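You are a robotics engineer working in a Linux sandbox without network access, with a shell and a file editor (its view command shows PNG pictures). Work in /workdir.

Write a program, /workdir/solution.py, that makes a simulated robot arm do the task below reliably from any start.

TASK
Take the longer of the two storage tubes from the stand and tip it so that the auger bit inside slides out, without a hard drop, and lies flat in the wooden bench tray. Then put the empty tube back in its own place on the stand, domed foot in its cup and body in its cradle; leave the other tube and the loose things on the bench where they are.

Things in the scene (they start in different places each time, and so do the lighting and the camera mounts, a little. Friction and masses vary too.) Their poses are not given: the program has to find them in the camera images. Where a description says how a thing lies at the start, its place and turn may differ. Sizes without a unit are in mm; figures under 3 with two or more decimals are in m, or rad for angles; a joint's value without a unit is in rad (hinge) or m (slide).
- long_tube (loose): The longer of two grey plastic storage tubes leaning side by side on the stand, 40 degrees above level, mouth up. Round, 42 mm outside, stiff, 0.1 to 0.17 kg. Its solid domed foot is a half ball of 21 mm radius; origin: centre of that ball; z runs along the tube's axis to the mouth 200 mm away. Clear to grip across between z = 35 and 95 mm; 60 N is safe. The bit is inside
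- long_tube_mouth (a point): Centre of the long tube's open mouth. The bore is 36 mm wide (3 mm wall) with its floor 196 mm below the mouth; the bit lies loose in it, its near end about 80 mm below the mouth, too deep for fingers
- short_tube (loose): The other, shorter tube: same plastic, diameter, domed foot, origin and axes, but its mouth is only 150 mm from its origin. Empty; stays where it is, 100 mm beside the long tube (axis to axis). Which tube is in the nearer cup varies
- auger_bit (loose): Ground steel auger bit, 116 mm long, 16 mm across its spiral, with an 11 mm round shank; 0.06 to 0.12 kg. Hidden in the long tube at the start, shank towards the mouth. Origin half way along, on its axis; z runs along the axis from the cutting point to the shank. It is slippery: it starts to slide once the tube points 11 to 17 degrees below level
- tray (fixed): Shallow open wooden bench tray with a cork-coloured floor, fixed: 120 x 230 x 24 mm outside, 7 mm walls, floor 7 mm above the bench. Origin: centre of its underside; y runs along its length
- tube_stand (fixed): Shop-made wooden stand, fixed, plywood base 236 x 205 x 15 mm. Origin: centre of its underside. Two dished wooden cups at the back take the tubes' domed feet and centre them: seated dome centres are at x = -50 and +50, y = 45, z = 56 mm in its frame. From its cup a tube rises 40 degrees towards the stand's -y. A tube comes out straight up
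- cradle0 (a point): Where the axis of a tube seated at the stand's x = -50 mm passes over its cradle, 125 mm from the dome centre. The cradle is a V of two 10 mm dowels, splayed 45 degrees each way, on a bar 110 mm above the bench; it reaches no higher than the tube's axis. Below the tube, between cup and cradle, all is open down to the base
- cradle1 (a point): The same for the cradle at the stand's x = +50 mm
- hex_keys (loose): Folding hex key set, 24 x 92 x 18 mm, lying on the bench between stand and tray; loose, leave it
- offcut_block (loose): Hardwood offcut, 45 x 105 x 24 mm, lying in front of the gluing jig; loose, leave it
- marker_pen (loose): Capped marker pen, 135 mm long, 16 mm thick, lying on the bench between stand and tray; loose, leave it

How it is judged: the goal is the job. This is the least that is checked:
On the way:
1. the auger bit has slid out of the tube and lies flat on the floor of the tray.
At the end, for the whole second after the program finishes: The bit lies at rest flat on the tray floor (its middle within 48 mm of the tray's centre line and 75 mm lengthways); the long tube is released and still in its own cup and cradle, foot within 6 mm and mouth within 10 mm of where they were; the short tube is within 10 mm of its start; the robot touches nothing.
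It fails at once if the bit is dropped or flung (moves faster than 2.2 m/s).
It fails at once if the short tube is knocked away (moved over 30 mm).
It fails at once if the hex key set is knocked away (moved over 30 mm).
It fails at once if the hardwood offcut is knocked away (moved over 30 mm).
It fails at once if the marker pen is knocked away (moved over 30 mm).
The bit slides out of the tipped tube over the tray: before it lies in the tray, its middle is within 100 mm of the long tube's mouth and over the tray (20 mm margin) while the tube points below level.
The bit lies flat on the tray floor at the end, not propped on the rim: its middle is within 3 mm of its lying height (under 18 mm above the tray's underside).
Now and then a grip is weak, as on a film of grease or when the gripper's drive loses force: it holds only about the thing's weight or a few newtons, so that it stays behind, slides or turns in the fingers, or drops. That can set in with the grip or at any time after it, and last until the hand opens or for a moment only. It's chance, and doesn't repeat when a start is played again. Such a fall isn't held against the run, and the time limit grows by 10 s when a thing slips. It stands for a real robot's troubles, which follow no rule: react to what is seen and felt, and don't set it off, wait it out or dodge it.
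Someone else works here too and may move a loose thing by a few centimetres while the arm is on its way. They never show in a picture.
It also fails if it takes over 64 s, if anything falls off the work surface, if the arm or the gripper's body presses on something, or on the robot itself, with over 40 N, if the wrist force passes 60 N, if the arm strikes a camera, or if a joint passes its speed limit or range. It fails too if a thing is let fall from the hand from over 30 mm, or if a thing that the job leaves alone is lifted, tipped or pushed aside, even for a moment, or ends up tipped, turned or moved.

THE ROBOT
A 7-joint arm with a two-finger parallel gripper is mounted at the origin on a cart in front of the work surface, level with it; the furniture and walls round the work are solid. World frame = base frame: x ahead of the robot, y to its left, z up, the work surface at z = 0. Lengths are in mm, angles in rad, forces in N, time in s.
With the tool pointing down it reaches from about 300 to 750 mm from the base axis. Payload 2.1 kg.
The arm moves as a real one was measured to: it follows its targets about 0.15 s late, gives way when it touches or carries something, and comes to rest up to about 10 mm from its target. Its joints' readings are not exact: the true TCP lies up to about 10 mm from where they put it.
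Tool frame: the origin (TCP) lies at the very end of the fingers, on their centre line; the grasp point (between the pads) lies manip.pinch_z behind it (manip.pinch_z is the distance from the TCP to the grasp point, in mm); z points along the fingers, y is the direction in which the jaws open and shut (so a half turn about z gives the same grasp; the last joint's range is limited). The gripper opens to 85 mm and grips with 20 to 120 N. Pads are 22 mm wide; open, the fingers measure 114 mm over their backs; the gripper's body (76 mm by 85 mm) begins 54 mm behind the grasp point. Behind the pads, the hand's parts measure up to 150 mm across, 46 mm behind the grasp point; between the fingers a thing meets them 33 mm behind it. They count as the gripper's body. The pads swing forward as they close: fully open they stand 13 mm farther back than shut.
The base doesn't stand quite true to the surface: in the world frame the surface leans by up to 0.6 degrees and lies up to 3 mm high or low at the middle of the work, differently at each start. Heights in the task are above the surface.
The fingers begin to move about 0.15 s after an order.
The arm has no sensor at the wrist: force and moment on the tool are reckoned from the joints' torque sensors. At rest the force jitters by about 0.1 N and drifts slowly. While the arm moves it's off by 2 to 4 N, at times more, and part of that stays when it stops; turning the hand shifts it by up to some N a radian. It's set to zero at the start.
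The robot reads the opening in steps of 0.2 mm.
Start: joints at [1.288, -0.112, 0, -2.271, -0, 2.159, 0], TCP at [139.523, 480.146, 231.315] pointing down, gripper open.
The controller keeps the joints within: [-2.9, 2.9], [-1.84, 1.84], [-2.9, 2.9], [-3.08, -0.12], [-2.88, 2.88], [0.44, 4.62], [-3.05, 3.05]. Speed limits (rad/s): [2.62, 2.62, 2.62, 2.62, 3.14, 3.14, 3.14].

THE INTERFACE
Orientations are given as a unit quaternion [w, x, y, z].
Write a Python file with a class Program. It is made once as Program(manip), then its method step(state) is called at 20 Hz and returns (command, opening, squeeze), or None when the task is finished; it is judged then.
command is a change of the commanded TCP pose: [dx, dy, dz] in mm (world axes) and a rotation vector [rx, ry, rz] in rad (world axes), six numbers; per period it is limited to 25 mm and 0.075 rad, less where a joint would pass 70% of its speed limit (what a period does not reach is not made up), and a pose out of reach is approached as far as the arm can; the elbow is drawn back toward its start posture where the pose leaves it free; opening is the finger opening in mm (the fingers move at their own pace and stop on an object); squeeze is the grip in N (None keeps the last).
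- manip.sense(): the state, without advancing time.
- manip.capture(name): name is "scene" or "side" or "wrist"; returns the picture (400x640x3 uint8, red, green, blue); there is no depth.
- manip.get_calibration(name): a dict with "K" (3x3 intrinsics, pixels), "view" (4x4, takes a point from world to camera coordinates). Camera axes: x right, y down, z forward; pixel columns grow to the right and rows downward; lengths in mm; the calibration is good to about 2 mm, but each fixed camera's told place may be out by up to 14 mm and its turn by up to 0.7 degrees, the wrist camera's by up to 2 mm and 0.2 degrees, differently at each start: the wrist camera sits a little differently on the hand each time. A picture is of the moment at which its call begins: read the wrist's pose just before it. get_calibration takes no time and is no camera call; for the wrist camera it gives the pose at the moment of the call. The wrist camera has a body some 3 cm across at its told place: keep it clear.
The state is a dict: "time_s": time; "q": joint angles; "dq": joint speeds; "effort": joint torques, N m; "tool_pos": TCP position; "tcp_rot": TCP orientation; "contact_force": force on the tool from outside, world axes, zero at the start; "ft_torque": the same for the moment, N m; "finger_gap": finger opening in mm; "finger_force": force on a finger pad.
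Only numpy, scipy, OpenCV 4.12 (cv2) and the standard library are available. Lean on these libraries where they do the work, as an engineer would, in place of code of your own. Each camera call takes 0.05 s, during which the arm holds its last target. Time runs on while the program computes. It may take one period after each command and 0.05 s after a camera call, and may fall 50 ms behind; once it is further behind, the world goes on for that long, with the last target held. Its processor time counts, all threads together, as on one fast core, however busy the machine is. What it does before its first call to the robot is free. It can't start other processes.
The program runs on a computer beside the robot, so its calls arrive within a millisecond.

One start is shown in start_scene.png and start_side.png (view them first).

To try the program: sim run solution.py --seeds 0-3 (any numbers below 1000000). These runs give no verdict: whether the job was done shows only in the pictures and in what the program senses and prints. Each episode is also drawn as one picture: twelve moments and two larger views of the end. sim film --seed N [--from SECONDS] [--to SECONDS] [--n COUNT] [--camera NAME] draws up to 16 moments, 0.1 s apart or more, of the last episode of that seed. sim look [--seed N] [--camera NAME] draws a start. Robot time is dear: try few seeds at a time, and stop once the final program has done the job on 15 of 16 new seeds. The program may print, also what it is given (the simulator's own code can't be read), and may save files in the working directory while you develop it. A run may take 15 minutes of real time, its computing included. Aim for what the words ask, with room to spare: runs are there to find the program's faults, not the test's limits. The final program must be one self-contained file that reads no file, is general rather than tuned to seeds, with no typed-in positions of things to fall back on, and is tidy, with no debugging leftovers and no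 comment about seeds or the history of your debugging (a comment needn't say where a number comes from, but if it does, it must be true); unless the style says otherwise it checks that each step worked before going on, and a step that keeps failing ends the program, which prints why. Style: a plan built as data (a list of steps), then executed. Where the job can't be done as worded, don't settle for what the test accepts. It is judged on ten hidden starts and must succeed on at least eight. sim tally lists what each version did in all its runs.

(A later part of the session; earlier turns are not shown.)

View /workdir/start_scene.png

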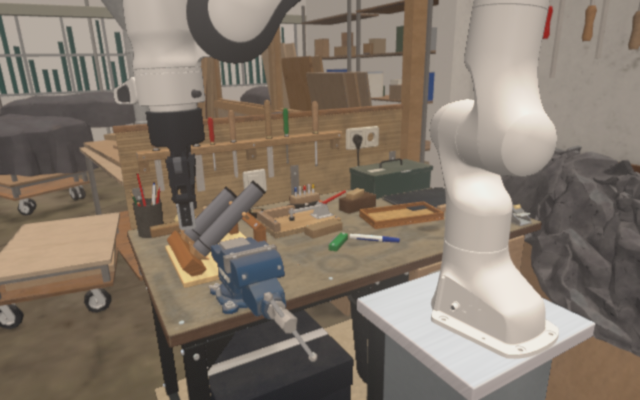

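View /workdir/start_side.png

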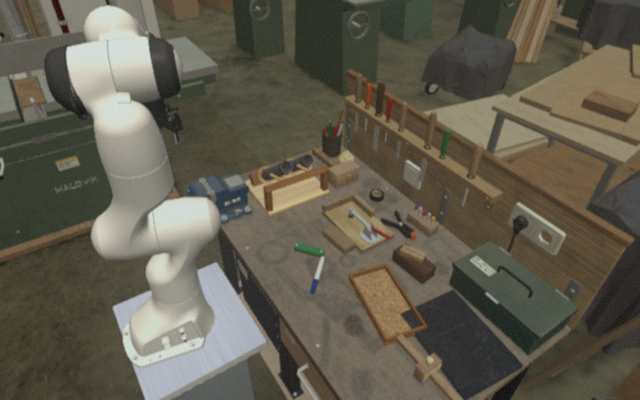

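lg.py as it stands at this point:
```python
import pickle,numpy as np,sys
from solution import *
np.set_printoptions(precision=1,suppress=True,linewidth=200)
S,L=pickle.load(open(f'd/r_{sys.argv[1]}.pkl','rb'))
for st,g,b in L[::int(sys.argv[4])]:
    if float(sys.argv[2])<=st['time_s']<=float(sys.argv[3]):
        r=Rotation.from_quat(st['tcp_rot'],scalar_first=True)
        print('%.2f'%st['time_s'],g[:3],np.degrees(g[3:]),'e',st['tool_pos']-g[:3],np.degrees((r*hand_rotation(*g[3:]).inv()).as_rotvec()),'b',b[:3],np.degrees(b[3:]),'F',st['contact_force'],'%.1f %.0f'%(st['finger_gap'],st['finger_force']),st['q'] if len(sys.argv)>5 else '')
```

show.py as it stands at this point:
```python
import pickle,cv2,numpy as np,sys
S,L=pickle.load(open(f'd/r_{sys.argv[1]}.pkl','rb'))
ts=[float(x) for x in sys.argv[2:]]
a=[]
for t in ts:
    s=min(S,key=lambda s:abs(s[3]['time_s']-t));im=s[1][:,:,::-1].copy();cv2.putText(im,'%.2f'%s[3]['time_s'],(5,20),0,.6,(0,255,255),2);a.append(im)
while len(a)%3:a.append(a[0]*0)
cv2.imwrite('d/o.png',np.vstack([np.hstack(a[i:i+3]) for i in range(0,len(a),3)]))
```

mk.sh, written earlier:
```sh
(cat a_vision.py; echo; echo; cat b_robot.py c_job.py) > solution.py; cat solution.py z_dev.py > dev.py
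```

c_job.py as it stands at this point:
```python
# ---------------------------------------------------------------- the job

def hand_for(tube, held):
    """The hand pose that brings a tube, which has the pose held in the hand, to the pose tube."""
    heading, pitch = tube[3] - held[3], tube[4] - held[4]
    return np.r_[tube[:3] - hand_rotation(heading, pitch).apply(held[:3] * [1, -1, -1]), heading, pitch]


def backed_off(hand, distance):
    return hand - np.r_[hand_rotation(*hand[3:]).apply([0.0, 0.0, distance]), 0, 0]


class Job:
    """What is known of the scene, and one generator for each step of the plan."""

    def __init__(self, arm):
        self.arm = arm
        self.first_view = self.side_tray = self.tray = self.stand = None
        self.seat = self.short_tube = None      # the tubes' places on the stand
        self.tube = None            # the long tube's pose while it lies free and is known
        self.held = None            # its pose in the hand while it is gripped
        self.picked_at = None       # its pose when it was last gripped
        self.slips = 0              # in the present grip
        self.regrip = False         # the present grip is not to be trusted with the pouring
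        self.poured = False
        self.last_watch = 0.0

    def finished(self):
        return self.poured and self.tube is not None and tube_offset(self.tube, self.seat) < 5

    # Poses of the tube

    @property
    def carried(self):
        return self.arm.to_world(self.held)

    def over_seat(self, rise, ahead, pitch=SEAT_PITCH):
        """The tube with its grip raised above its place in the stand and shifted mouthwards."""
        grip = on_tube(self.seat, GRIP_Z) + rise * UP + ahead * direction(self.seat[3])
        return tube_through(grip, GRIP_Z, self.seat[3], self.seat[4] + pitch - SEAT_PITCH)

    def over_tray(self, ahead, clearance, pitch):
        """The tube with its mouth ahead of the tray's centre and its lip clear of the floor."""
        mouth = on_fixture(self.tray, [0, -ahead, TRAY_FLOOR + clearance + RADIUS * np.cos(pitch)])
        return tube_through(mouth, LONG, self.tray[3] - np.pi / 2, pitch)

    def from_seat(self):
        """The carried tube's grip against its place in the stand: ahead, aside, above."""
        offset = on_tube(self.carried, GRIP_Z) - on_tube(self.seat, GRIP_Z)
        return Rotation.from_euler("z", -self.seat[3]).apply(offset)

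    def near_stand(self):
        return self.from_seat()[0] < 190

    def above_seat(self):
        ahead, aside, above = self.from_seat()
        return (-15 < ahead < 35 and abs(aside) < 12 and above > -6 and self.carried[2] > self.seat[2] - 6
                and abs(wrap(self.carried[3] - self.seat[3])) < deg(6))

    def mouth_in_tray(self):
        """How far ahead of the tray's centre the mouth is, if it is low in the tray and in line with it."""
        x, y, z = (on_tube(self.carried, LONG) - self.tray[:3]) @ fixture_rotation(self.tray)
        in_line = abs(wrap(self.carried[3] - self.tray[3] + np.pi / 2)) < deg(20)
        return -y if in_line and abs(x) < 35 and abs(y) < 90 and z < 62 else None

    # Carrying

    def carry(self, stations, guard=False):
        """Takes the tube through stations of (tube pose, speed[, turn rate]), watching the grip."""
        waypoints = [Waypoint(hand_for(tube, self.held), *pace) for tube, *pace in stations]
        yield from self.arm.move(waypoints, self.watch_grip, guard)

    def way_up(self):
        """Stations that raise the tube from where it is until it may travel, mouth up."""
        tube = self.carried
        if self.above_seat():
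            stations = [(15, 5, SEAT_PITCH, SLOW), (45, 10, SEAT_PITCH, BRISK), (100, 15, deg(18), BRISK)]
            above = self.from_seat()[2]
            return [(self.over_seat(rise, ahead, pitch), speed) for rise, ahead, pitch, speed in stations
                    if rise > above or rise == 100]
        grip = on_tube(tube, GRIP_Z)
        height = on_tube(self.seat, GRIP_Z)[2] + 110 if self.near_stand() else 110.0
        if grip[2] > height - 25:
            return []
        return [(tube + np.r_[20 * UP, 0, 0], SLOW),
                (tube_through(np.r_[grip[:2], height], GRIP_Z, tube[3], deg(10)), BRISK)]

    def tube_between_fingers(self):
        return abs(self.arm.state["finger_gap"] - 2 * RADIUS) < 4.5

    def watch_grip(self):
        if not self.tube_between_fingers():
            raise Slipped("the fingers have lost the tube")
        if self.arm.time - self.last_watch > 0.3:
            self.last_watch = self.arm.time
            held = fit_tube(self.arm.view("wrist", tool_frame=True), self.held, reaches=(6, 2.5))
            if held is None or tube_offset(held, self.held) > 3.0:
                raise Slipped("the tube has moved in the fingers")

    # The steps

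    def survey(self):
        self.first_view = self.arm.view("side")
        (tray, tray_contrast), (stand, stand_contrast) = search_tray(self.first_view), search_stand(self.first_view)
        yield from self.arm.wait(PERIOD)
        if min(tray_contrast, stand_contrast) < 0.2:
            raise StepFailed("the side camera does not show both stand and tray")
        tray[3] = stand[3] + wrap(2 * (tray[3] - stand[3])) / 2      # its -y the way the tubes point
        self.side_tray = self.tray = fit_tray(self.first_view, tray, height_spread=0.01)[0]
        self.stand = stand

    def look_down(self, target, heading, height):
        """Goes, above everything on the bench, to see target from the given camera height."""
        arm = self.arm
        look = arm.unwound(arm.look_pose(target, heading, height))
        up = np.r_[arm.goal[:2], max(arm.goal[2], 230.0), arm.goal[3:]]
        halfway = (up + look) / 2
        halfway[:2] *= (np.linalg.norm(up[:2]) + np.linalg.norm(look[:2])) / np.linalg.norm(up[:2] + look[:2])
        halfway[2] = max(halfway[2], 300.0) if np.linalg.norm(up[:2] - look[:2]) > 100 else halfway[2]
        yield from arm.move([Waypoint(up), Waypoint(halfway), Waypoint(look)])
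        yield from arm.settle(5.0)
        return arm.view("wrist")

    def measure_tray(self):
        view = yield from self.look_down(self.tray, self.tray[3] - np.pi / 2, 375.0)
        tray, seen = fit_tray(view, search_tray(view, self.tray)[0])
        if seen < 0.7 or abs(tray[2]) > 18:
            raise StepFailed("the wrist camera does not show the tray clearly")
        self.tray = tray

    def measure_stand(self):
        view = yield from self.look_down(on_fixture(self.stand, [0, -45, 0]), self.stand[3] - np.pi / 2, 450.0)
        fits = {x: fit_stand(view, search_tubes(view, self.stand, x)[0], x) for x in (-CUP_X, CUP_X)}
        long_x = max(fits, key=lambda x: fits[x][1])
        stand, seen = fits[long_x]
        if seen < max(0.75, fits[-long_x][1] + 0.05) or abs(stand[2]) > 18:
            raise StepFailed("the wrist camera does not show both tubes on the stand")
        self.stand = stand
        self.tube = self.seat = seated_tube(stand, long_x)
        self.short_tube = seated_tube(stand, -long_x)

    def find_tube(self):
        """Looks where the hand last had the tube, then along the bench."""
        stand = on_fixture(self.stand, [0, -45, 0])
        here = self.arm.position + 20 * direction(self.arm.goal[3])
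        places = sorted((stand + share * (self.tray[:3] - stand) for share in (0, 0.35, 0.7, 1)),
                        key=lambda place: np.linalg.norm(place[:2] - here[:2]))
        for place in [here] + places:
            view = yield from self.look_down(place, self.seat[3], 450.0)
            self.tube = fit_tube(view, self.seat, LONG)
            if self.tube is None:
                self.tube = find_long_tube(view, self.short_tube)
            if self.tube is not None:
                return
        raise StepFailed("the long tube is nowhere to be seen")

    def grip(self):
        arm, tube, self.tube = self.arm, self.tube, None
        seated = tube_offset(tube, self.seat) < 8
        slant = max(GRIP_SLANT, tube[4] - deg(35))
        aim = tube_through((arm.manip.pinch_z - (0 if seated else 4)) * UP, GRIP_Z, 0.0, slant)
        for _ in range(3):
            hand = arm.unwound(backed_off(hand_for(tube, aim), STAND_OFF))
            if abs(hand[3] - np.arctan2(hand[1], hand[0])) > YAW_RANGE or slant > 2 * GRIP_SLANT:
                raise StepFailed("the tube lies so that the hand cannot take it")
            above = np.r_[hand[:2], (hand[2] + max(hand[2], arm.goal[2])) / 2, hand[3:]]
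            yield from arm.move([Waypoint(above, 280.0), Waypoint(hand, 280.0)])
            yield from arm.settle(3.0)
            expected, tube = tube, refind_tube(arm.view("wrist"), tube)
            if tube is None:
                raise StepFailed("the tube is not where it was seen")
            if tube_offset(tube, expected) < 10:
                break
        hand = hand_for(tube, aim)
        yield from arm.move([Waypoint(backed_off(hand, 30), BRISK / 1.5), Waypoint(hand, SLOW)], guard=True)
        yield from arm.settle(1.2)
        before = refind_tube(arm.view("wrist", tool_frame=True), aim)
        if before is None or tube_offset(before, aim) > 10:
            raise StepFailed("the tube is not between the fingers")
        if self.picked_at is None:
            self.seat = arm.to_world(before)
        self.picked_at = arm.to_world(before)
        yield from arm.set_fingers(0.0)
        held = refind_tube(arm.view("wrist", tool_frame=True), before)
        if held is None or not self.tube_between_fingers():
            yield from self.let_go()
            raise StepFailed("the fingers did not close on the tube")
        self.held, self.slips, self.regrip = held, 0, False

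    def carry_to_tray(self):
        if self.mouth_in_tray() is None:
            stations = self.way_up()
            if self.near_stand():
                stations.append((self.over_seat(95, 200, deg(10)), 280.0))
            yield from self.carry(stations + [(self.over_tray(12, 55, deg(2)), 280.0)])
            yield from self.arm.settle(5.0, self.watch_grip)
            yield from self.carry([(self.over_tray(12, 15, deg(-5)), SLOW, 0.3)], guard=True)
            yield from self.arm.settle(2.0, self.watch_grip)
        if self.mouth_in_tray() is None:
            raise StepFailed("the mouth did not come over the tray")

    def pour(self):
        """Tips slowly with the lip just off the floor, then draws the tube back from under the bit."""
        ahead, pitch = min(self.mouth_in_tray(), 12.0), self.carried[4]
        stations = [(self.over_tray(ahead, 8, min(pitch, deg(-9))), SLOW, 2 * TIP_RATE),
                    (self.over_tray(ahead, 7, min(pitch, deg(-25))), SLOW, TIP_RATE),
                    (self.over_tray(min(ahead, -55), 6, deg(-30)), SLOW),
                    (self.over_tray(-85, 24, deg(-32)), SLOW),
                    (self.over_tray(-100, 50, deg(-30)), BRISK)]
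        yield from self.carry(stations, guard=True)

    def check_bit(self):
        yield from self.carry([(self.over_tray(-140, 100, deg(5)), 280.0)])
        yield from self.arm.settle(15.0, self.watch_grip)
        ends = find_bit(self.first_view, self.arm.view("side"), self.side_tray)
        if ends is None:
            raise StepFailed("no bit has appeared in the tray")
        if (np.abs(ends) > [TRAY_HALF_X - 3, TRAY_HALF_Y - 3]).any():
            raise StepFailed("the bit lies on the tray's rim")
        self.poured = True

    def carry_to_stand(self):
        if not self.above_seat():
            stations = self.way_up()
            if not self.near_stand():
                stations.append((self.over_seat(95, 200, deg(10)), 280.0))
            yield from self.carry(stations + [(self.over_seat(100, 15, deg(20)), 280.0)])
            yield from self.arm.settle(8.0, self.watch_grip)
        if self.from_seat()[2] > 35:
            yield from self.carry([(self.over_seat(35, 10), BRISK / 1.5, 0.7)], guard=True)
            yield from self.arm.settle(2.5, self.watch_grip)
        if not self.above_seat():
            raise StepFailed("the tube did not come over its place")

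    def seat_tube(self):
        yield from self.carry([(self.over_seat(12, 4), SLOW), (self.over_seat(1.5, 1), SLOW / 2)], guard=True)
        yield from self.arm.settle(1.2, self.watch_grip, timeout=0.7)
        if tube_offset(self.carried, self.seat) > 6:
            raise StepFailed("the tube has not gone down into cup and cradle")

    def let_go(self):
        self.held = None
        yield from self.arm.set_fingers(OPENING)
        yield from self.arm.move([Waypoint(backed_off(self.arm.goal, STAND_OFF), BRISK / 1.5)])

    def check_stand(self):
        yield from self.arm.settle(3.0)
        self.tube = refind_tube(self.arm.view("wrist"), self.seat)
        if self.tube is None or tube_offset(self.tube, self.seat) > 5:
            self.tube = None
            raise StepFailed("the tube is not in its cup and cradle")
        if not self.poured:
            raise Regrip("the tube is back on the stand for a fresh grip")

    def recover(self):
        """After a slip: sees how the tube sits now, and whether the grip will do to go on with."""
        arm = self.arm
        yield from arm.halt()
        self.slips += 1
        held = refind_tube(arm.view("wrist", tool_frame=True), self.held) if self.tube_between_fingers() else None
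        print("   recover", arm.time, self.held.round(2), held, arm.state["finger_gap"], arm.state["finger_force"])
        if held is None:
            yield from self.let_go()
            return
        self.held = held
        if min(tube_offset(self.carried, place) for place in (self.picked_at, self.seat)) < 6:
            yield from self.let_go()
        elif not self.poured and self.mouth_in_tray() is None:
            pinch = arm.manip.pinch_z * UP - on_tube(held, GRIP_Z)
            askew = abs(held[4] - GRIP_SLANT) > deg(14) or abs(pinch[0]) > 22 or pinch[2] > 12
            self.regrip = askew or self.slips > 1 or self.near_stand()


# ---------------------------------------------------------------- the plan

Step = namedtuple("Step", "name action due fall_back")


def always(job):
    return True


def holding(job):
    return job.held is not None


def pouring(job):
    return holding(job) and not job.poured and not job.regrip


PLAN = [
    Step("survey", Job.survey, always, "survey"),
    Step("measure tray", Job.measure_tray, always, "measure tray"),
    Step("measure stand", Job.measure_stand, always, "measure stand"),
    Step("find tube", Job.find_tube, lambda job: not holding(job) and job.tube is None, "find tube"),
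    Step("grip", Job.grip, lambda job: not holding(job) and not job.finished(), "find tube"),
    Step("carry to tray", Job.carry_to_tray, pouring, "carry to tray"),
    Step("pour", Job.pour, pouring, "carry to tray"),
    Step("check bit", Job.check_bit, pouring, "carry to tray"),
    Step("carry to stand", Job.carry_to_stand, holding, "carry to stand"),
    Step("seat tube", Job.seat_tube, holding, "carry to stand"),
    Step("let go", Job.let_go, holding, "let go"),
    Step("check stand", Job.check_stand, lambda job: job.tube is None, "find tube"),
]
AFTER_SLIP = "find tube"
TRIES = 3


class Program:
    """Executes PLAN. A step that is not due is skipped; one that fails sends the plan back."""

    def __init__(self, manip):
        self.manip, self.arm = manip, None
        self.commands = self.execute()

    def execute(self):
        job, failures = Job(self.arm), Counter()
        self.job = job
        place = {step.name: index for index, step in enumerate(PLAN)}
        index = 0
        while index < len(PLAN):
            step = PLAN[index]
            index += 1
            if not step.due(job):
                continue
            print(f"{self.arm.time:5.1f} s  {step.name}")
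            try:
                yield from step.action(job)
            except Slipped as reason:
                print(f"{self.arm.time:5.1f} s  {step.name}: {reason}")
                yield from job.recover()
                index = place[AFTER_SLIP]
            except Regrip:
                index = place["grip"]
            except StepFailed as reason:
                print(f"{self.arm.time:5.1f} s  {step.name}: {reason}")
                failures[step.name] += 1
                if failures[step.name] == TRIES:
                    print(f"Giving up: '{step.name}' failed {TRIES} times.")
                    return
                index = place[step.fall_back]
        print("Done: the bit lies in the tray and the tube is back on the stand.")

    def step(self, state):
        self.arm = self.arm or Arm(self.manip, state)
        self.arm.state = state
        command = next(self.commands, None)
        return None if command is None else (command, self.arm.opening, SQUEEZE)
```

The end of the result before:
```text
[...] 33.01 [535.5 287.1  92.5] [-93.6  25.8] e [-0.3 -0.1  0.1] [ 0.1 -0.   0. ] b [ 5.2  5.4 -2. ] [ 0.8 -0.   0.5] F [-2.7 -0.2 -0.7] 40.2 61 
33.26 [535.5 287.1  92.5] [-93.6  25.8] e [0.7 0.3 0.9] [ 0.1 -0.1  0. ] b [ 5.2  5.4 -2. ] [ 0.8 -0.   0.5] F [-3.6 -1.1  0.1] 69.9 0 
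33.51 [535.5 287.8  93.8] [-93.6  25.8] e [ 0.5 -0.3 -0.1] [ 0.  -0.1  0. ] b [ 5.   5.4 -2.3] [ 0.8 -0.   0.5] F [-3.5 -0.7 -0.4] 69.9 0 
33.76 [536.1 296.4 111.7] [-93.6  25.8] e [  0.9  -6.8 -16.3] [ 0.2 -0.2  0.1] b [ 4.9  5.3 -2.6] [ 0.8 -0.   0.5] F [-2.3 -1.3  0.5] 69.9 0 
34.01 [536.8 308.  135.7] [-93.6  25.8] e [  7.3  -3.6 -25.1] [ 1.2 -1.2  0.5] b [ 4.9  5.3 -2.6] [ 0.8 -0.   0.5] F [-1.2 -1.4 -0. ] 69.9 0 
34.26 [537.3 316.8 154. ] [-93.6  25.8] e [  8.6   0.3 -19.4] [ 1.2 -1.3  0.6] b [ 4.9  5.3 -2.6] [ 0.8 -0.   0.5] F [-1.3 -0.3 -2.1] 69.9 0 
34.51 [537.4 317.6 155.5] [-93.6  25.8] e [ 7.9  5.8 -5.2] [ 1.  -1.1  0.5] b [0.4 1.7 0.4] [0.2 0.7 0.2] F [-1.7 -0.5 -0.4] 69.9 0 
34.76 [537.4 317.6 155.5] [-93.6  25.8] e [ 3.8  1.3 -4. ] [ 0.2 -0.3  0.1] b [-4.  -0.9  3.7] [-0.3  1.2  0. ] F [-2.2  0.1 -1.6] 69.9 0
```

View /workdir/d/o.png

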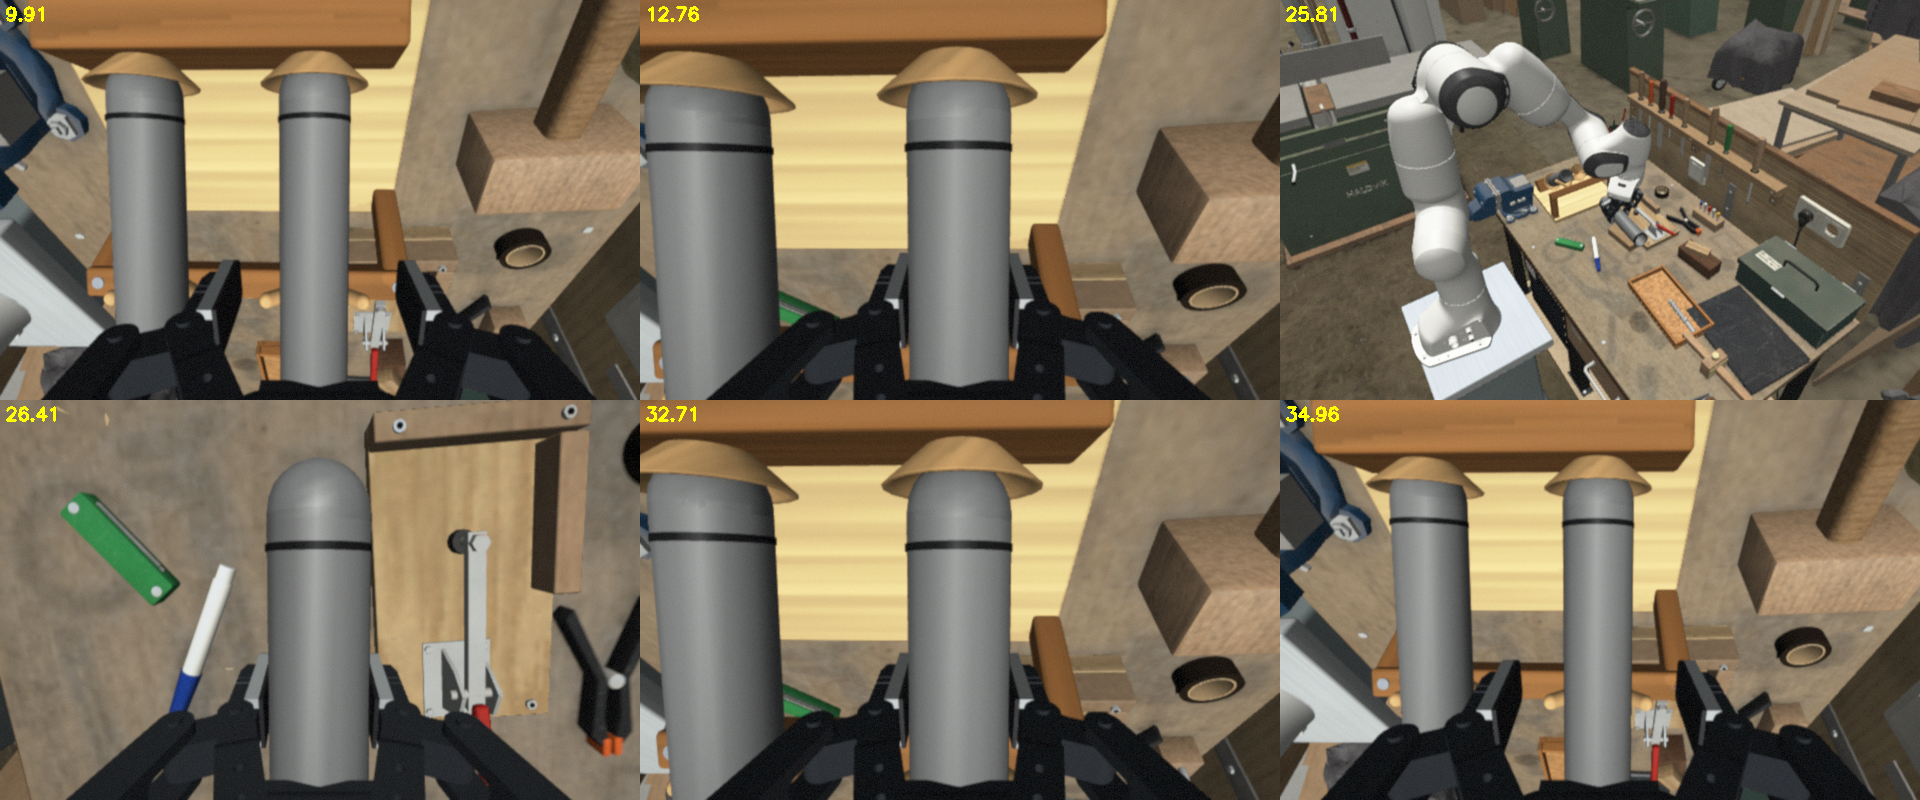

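```bash
cd /workdir; python3 - <<'E'
s=open('c_job.py').read()
a=s.index("        if self.arm.time - self.last_watch");b=s.index("    # The steps")
s=s[:a]+'''        if self.arm.time - self.last_watch > 0.3:
            self.last_watch = self.arm.time
            if not (self.looks_unmoved() or self.looks_unmoved()):
                raise Slipped("the tube has moved in the fingers")

    def looks_unmoved(self):
        view = self.arm.view("wrist", tool_frame=True)
        fits = (fit_tube(view, self.held, reaches=reaches) for reaches in ((2,), (6, 2.5)))
        return any(held is not None and tube_offset(held, self.held) < 3.0 for held in fits)

'''+s[b:]
s=s.replace("over_tray(12, ","over_tray(0, ").replace("min(self.mouth_in_tray(), 12.0)","min(self.mouth_in_tray(), 0.0)")
s=s.replace("yield from self.arm.settle(2.5, self.watch_grip)","yield from self.arm.settle(3.5, self.watch_grip)").replace("            yield from arm.settle(3.0)\n            expected","            yield from arm.settle(4.5)\n            expected").replace("yield from self.arm.settle(3.0)","yield from self.arm.settle(5.0)")
open('c_job.py','w').write(s)
E
sh mk.sh; sim run dev.py --seeds 3-10 > o.txt; grep -vE 's  (survey|measure|let go|seat tube$|check [a-z]*$)' o.txt
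```

```text
seed 3: ran (34.29 s, 0.29 s of it while the program computed)
  peaks (forces smoothed over 0.04 s; joint_speed as a share of its limit): {'wrist_N': 6.19, 'joint_speed': 0.53}
  printed:
    tag 266e
           [ 455.781 -227.769   -2.271   -0.262   -0.002   -0.001]
           (array([477.049, 292.985,   2.375,   0.011,  -0.001,  -0.021]), array([525.381, 338.597,  59.336,  -1.578,   0.7  ]))
      6.7 s  grip
           (array([523.048, 342.514,  58.181,  -1.581,   0.692]), array([-69.592,   0.574,  -0.638,  -0.003,   0.27 ]), 40.160000000000004)
     12.3 s  carry to tray
     18.4 s  pour
           [[2.0, -105.0], [3.0, 9.0]]
     25.1 s  carry to stand
           (array([ 1.258, -0.603,  1.293, -0.017,  0.001]), array([-1.6, -2.2, -2.1]))
           (array([ 0.312, -0.094,  0.415,  0.002, -0.002]), np.float64(0.6))
    Done: the bit lies in the tray and the tube is back on the stand.
seed 4: ran (34.91 s, 0.16 s of it while the program computed)
  peaks (forces smoothed over 0.04 s; joint_speed as a share of its limit): {'wrist_N': 3.46, 'joint_speed': 0.59}
  printed:
    tag 5d35
           [ 478.248 -274.09     3.94     0.09    -0.021   -0.   ]
           (array([537.167, 306.997,   4.374,  -0.138,  -0.005,  -0.006]), array([592.541, 344.979,  60.517,  -1.715,   0.703]))
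      7.2 s  grip
           (array([589.649, 346.801,  59.65 ,  -1.716,   0.705]), array([-71.045,  -0.375,  -0.87 ,   0.009,   0.264]), 40.160000000000004)
     12.9 s  carry to tray
     19.5 s  pour
           [[3.0, -19.0], [8.0, 97.0]]
     26.3 s  carry to stand
           (array([ 1.293, -0.667,  2.049, -0.01 ,  0.002]), array([ 4.3,  2.5, -2.3]))
           (array([ 0.103, -0.595, -0.235,  0.002, -0.008]), np.float64(1.6))
    Done: the bit lies in the tray and the tube is back on the stand.
seed 5: ran (35.17 s, 0.17 s of it while the program computed)
  peaks (forces smoothed over 0.04 s; joint_speed as a share of its limit): {'wrist_N': 8.12, 'joint_speed': 0.43}
  printed:
    tag cbb8
           [ 444.731 -227.671   -2.781    0.014   -0.001   -0.001]
           (array([529.796, 324.092,   4.496,  -0.132,   0.006,  -0.016]), array([485.229, 374.942,  60.075,  -1.715,   0.69 ]))
      6.7 s  grip
           (array([481.945, 375.844,  58.486,  -1.714,   0.7  ]), array([-68.504,   1.1  ,  -0.362,  -0.005,   0.259]), 40.160000000000004)
     12.4 s  carry to tray
     19.0 s  pour
           [[2.0, -107.0], [4.0, 7.0]]
     25.8 s  carry to stand
           (array([-0.531, -1.152,  1.372, -0.   , -0.001]), array([ 1.7, -3.2, -0.6]))
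           (array([ 0.713, -0.513,  0.167, -0.004, -0.005]), np.float64(0.9))
    Done: the bit lies in the tray and the tube is back on the stand.
seed 6: ran (35.28 s, 0.23 s of it while the program computed)
  peaks (forces smoothed over 0.04 s; joint_speed as a share of its limit): {'wrist_N': 9.07, 'joint_speed': 0.42}
  printed:
    tag 3948
           [ 422.15  -213.51     5.06     0.051   -0.003   -0.   ]
           (array([510.194, 305.51 ,   7.404,   0.037,  -0.001,  -0.006]), array([458.232, 348.724,  63.023,  -1.539,   0.7  ]))
      6.5 s  grip
           (array([455.782, 352.282,  62.731,  -1.538,   0.7  ]), array([-69.599,   1.164,  -0.577,  -0.004,   0.246]), 40.0)
     12.2 s  carry to tray
     18.5 s  pour
           [[2.0, -107.0], [3.0, 9.0]]
     25.3 s  carry to stand
           (array([-0.235, -1.171,  1.534, -0.002, -0.001]), array([-5. , -4.4, -0.6]))
           (array([ 0.6  ,  0.323,  0.661, -0.001, -0.015]), np.float64(1.2))
    Done: the bit lies in the tray and the tube is back on the stand.
seed 7: ran (33.91 s, 0.26 s of it while the program computed)
  peaks (forces smoothed over 0.04 s; joint_speed as a share of its limit): {'wrist_N': 3.49, 'joint_speed': 0.59}
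  printed:
    tag 5f3f
           [ 467.317 -234.746    0.816   -0.153   -0.001   -0.   ]
           (array([511.026, 331.985,   8.002,  -0.119,   0.006,  -0.018]), array([564.974, 370.426,  65.212,  -1.704,   0.69 ]))
      6.7 s  grip
           (array([562.026, 373.646,  63.957,  -1.706,   0.677]), array([-70.915,  -0.323,  -0.819,   0.   ,   0.253]), 40.0)
     11.9 s  carry to tray
     18.4 s  pour
           [[2.0, -105.0], [3.0, 9.0]]
     25.2 s  carry to stand
           (array([ 1.469, -0.653,  1.54 , -0.014,  0.002]), array([-4.1, -0.1,  0.1]))
           (array([ 0.274, -0.707,  0.143,  0.003,  0.008]), np.float64(1.1))
    Done: the bit lies in the tray and the tube is back on the stand.
seed 8: ran (36.4 s, 0.15 s of it while the program computed)
  peaks (forces smoothed over 0.04 s; joint_speed as a share of its limit): {'wrist_N': 5.74, 'joint_speed': 0.52}
  printed:
    tag c94c
           [ 439.574 -266.466    1.933   -0.009   -0.003   -0.   ]
           (array([492.989, 316.341,   3.687,  -0.033,  -0.005,  -0.012]), array([443.861, 363.274,  58.866,  -1.614,   0.703]))
      7.2 s  grip
           (array([440.215, 366.48 ,  58.696,  -1.612,   0.697]), array([-70.142,  -0.246,  -0.391,  -0.003,   0.244]), 40.0)
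     12.8 s  carry to tray
     19.7 s  pour
           [[7.0, -105.0], [3.0, 7.0]]
     26.4 s  carry to stand
           (array([-0.003, -0.775,  1.231, -0.   , -0.001]), array([ 2. ,  6.4, -3.3]))
           (array([ 0.715, -0.04 ,  0.494, -0.002, -0.013]), np.float64(1.4))
    Done: the bit lies in the tray and the tube is back on the stand.
seed 9: ran (36.27 s, 0.17 s of it while the program computed)
  peaks (forces smoothed over 0.04 s; joint_speed as a share of its limit): {'wrist_N': 9.95, 'joint_speed': 0.48}
  printed:
    tag aa1c
           [ 461.443 -263.413    2.819   -0.123   -0.003    0.001]
           (array([514.837, 317.207,   2.226,   0.097,  -0.003,  -0.01 ]), array([460.149, 357.34 ,  57.539,  -1.483,   0.702]))
      7.2 s  grip
           (array([456.9  , 359.561,  57.383,  -1.48 ,   0.701]), array([-69.805,   1.423,   0.567,  -0.005,   0.246]), 40.160000000000004)
     12.8 s  carry to tray
     19.4 s  pour
           [[3.0, -105.0], [3.0, 9.0]]
     26.2 s  carry to stand
           (array([-0.236, -1.316,  1.464, -0.004, -0.001]), array([-3.2, -0.6, -3.1]))
           (array([ 0.734, -0.327,  0.362, -0.002, -0.014]), np.float64(1.8))
    Done: the bit lies in the tray and the tube is back on the stand.
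seed 10: ran (33.89 s, 0.14 s of it while the program computed)
  peaks (forces smoothed over 0.04 s; joint_speed as a share of its limit): {'wrist_N': 3.56, 'joint_speed': 0.57}
  printed:
    tag 1c61
           [ 461.706 -278.842    0.54    -0.148   -0.003   -0.   ]
           (array([535.877, 291.134,   4.447,  -0.119,   0.003,  -0.005]), array([590.584, 329.73 ,  60.825,  -1.694,   0.695]))
      7.2 s  grip
           (array([588.642, 331.765,  60.707,  -1.696,   0.686]), array([-70.503,  -1.204,  -1.084,   0.002,   0.269]), 40.160000000000004)
     11.8 s  carry to tray
     18.2 s  pour
           [[2.0, -105.0], [2.0, 9.0]]
     25.0 s  carry to stand
           (array([ 0.526, -1.133,  2.169, -0.009,  0.002]), array([ 0.9, -1.2, -0.8]))
           (array([ 0.193, -0.276,  0.234,  0.003,  0.004]), np.float64(0.8))
    Done: the bit lies in the tray and the tube is back on the stand.
seed 3 drawn, picture: /workdir/pics/film_20_3.png
seed 4 drawn, picture: /workdir/pics/film_20_4.png
seed 5 drawn, picture: /workdir/pics/film_20_5.png
seed 6 drawn, picture: /workdir/pics/film_20_6.png
seed 7 drawn, picture: /workdir/pics/film_20_7.png
seed 8 drawn, picture: /workdir/pics/film_20_8.png
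seed 9 drawn, picture: /workdir/pics/film_20_9.png
seed 10 drawn, picture: /workdir/pics/film_20_10.png
8 run
```

```bash
cd /workdir; sim film --seed 4 --from 22 --to 25.8 --n 16 --camera side; python3 lg.py 5d35 19 26 3;  python3 show.py 5d35 4.7 23 26.3
```

```text
picture: /workdir/pics/part_1_4.png
19.16 [ 466.1 -141.5   40.7] [-85.3 -20.1] e [ 2.2  1.7 -1. ] [ 0.7 -0.2 -0.2] b [1.5 3.2 4.8] [ 0.8 -0.   0.4] F [ 4.3  2.3 -1.6] 40.2 61 
19.31 [ 466.1 -141.5   40.7] [-85.3 -20.1] e [ 2.2  1.8 -1. ] [ 0.8 -0.3 -0.2] b [0.4 2.3 5.2] [0.4 0.1 0.5] F [ 4.2  2.4 -1.9] 40.2 61 
19.51 [ 466.1 -141.5   40.7] [-85.3 -20.1] e [ 1.6  1.2 -1. ] [ 0.6 -0.2  0.2] b [-0.3  1.7  5.7] [0.2 0.2 0.5] F [ 4.5  3.4 -0.9] 40.2 61 
19.66 [ 466.1 -141.4   40.9] [-85.3 -20.6] e [ 1.4  0.4 -0.8] [ 0.  -0.3  0.4] b [-0.7  1.6  5.8] [0.  0.2 0.4] F [ 4.4  4.3 -1.6] 40.2 61 
19.86 [ 466.  -141.    41.7] [-85.3 -22.2] e [ 1.4 -0.5 -1.2] [-1.6 -0.5  0.5] b [-1.   1.5  5.9] [-0.1  0.3  0.3] F [ 3.8  4.5 -1. ] 40.2 61 
20.06 [ 466.  -140.7   43.1] [-85.3 -24. ] e [-1.6 -1.5 -1.8] [-2.7 -0.2  0.2] b [-1.   1.7  6. ] [-0.   0.3  0.2] F [ 4.7  2.7 -2.6] 40.2 61 
20.21 [ 466.  -141.    45.1] [-85.3 -25.3] e [-3.7 -2.6 -1.4] [-3.   0.2 -0.1] b [-0.3  2.3  5.8] [0.2 0.3 0.2] F [ 4.2  3.2 -0.9] 40.2 61 
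20.41 [ 466.1 -141.4   47.3] [-85.3 -26.3] e [-5.3 -2.7  1.1] [-2.7  0.5 -0.1] b [0.8 3.  5.1] [0.5 0.2 0.3] F [ 5.8  4.2 -1.6] 40.2 61 
20.56 [ 466.1 -141.8   49.5] [-85.3 -27.4] e [-5.7 -2.2  1.4] [-3.   0.5 -0. ] b [2.2 3.8 4.1] [0.9 0.  0.3] F [ 5.7  3.2 -1.2] 40.2 61 
20.76 [ 466.2 -142.2   51.8] [-85.3 -28.4] e [-4.8 -1.2  0.6] [-2.5  0.4  0. ] b [3.4 4.2 3.2] [ 1.2 -0.1  0.3] F [ 3.5  3.  -2.3] 40.2 61 
20.91 [ 466.2 -142.5   54. ] [-85.3 -29.5] e [-3.9 -0.7 -1.4] [-2.5  0.3  0. ] b [4.4 4.6 2.6] [ 1.5 -0.2  0.3] F [ 2.9  3.5 -1.1] 40.2 61 
21.11 [ 466.2 -142.9   56.2] [-85.3 -30.5] e [-2.5 -0.7 -2.3] [-2.1  0.3  0. ] b [5.1 4.8 2.4] [ 1.6 -0.3  0.3] F [ 1.4  4.  -0.7] 40.2 61 
21.31 [ 466.3 -143.3   58.4] [-85.3 -31.6] e [-1.7 -0.1 -2.3] [-1.7  0.2  0.1] b [5.6 5.  2.3] [ 1.8 -0.4  0.2] F [ 3.4  2.7 -1. ] 40.2 61 
21.46 [ 466.3 -143.7   60.6] [-85.3 -32.6] e [-1.3 -0.  -3.1] [-1.9  0.1  0. ] b [5.9 5.2 2.3] [ 1.9 -0.5  0.2] F [ 4.1  4.2 -1.4] 40.2 61 
21.66 [ 466.4 -144.1   62.8] [-85.3 -33.7] e [-0.9  0.3 -2.8] [-1.6  0.1  0.1] b [6.1 5.2 2.3] [ 2.  -0.5  0.2] F [ 4.3  4.7 -0. ] 40.2 61 
21.81 [ 466.4 -144.5   65. ] [-85.3 -34.7] e [-0.7  0.3 -3.5] [-1.7  0.1  0. ] b [6.3 5.3 2.4] [ 2.1 -0.6  0.2] F [4.4 3.8 0.4] 40.2 61 
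22.01 [ 466.5 -144.9   67.2] [-85.3 -35.8] e [-0.5  0.5 -3.3] [-1.5  0.   0. ] b [6.4 5.3 2.5] [ 2.1 -0.6  0.2] F [ 5.6  4.5 -1.5] 40.2 61 
22.16 [ 466.5 -145.3   69.4] [-85.3 -36.8] e [-0.4  0.8 -3.8] [-1.7  0.   0.1] b [6.5 5.3 2.7] [ 2.2 -0.7  0.2] F [ 5.3  2.9 -1.1] 40.2 61 
22.36 [ 466.5 -145.7   71.6] [-85.3 -37.9] e [-0.3  0.8 -3.5] [-1.5  0.   0. ] b [6.6 5.2 2.8] [ 2.2 -0.7  0.2] F [ 4.8  5.  -1.2] 40.2 63 
22.56 [ 466.6 -146.1   73.8] [-85.3 -38.9] e [-0.3  1.2 -3.1] [-1.3  0.   0. ] b [6.6 5.1 2.9] [ 2.2 -0.7  0.2] F [ 4.4  3.6 -1.9] 40.2 63 
22.71 [ 466.5 -145.1   75.9] [-85.3 -39.9] e [-0.1 -0.3 -3.5] [-1.5  0.   0. ] b [6.7 5.  3. ] [ 2.2 -0.8  0.2] F [ 5.   2.9 -2.2] 40.2 63 
22.91 [ 466.  -139.5   77.4] [-85.3 -40.8] e [ 0.5 -5.1 -2.6] [-1.1  0.   0. ] b [6.7 4.8 3.2] [ 2.2 -0.8  0.2] F [ 6.3  2.6 -1.8] 40.2 63 
23.06 [ 465.3 -131.5   78.7] [-85.3 -41.6] e [  1.3 -10.   -2.7] [-1.1  0.   0.1] b [6.7 4.6 3.4] [ 2.2 -0.8  0.1] F [4.7 1.6 0.8] 40.2 63 
23.26 [ 464.5 -123.3   80. ] [-85.3 -42.4] e [ 3.7 -9.2 -1.7] [-0.8 -0.   0.3] b [6.2 4.3 3.5] [ 2.2 -0.8  0.1] F [3.6 2.1 0.7] 40.2 63 
23.41 [ 463.8 -115.2   81.3] [-85.3 -43.3] e [  4.5 -11.4  -2.2] [-0.9 -0.   0.4] b [5.4 4.3 3.5] [ 2.2 -0.8 -0. ] F [ 4.1  1.9 -0.6] 40.2 63 
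23.61 [ 463.1 -107.1   82.6] [-85.3 -44.1] e [  4.  -10.8  -4. ] [-0.7  0.1  0.3] b [4.7 4.1 3.9] [ 2.  -0.9 -0.1] F [ 4.5  2.3 -2.4] 40.2 63 
23.81 [462.4 -99.2  84.3] [-85.3 -44.8] e [ 4.1 -9.3 -5.5] [-0.4  0.2  0.2] b [3.9 4.1 4.7] [ 1.9 -0.9 -0.2] F [ 4.5  1.4 -0.9] 40.2 63 
23.96 [461.7 -92.   87.8] [-85.3 -45.4] e [  4.5 -10.4  -8.8] [-0.3  0.2  0.2] b [3.1 4.1 5.7] [ 1.8 -1.  -0.2] F [ 3.3  2.2 -0.1] 40.2 63 
24.16 [461.1 -85.4  92.7] [-85.3 -45.9] e [ 4.4 -7.9 -9.5] [0.2 0.2 0.3] b [2.2 4.2 6.7] [ 1.6 -1.1 -0.3] F [ 3.9  1.7 -0.6] 40.2 63 
24.31 [460.5 -78.8  97.6] [-85.3 -46.4] e [ 4.1 -9.5 -9.3] [-0.  -0.1  0.3] b [1.4 4.2 7.4] [ 1.5 -1.1 -0.3] F [ 4.7  3.5 -1.4] 40.2 63 
24.51 [459.9 -71.9 103. ] [-85.3 -46.8] e [ 2.9 -8.6 -7.3] [-0.  -0.3  0.4] b [0.8 4.2 7.6] [ 1.4 -1.  -0.4] F [ 4.5  3.1 -2.5] 40.2 63 
24.66 [459.  -61.8 113.8] [-85.3 -46.3] e [  2.5 -13.4 -13.7] [ 0.8 -0.4  0.4] b [0.7 4.2 7.7] [ 1.3 -1.  -0.5] F [ 5.7  3.5 -0.3] 40.2 63 
24.86 [458.2 -52.8 124.9] [-85.3 -45.3] e [  2.9 -12.7 -15.5] [ 2.  -0.8  0.7] b [0.7 4.2 7.7] [ 1.3 -1.  -0.5] F [ 3.9  2.  -1.4] 40.2 63 
25.06 [458.1 -51.  127.2] [-85.3 -45.1] e [ 3.2 -4.  -2. ] [ 1.5 -1.2  0.8] b [0.2 4.3 7.5] [ 1.1 -0.8 -0.6] F [5.5 3.2 0.4] 40.2 63 
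25.21 [458.  -49.8 126.6] [-85.3 -44.2] e [ 0.5 -1.7  5.3] [ 1.8 -1.   0.8] b [-0.1  4.4  6.5] [ 0.9 -0.5 -0.8] F [ 4.7  2.9 -0.8] 40.2 63 
25.41 [457.2 -41.7 121.9] [-85.3 -38.3] e [-2.3 -6.6  8.8] [7.6 0.1 0.7] b [0.3 4.2 5.5] [ 0.7 -0.4 -1. ] F [3.9 1.4 0.3] 40.2 63 
25.56 [456.  -28.6 114.3] [-85.3 -28.6] e [  1.5 -13.9  12.8] [15.4  1.   0.3] b [0.6 3.9 5.2] [ 0.6 -0.3 -1. ] F [ 4.3  0.8 -0.5] 40.2 63 
25.76 [454.8 -15.2 106.6] [-85.3 -18.8] e [ 7.3 -2.2 11.9] [16.2  1.6  0.3] b [0.6 3.9 5.2] [ 0.6 -0.3 -1. ] F [4.2 2.3 0.7] 40.2 63 
25.91 [453.9  -5.7 101.1] [-85.3 -11.8] e [ 5.2  0.8 12.6] [14.9  1.9  0.3] b [0.6 3.9 5.2] [ 0.6 -0.3 -1. ] F [4.8 3.5 0.2] 40.2 63
```

View /workdir/pics/part_1_4.png

View /workdir/d/o.png

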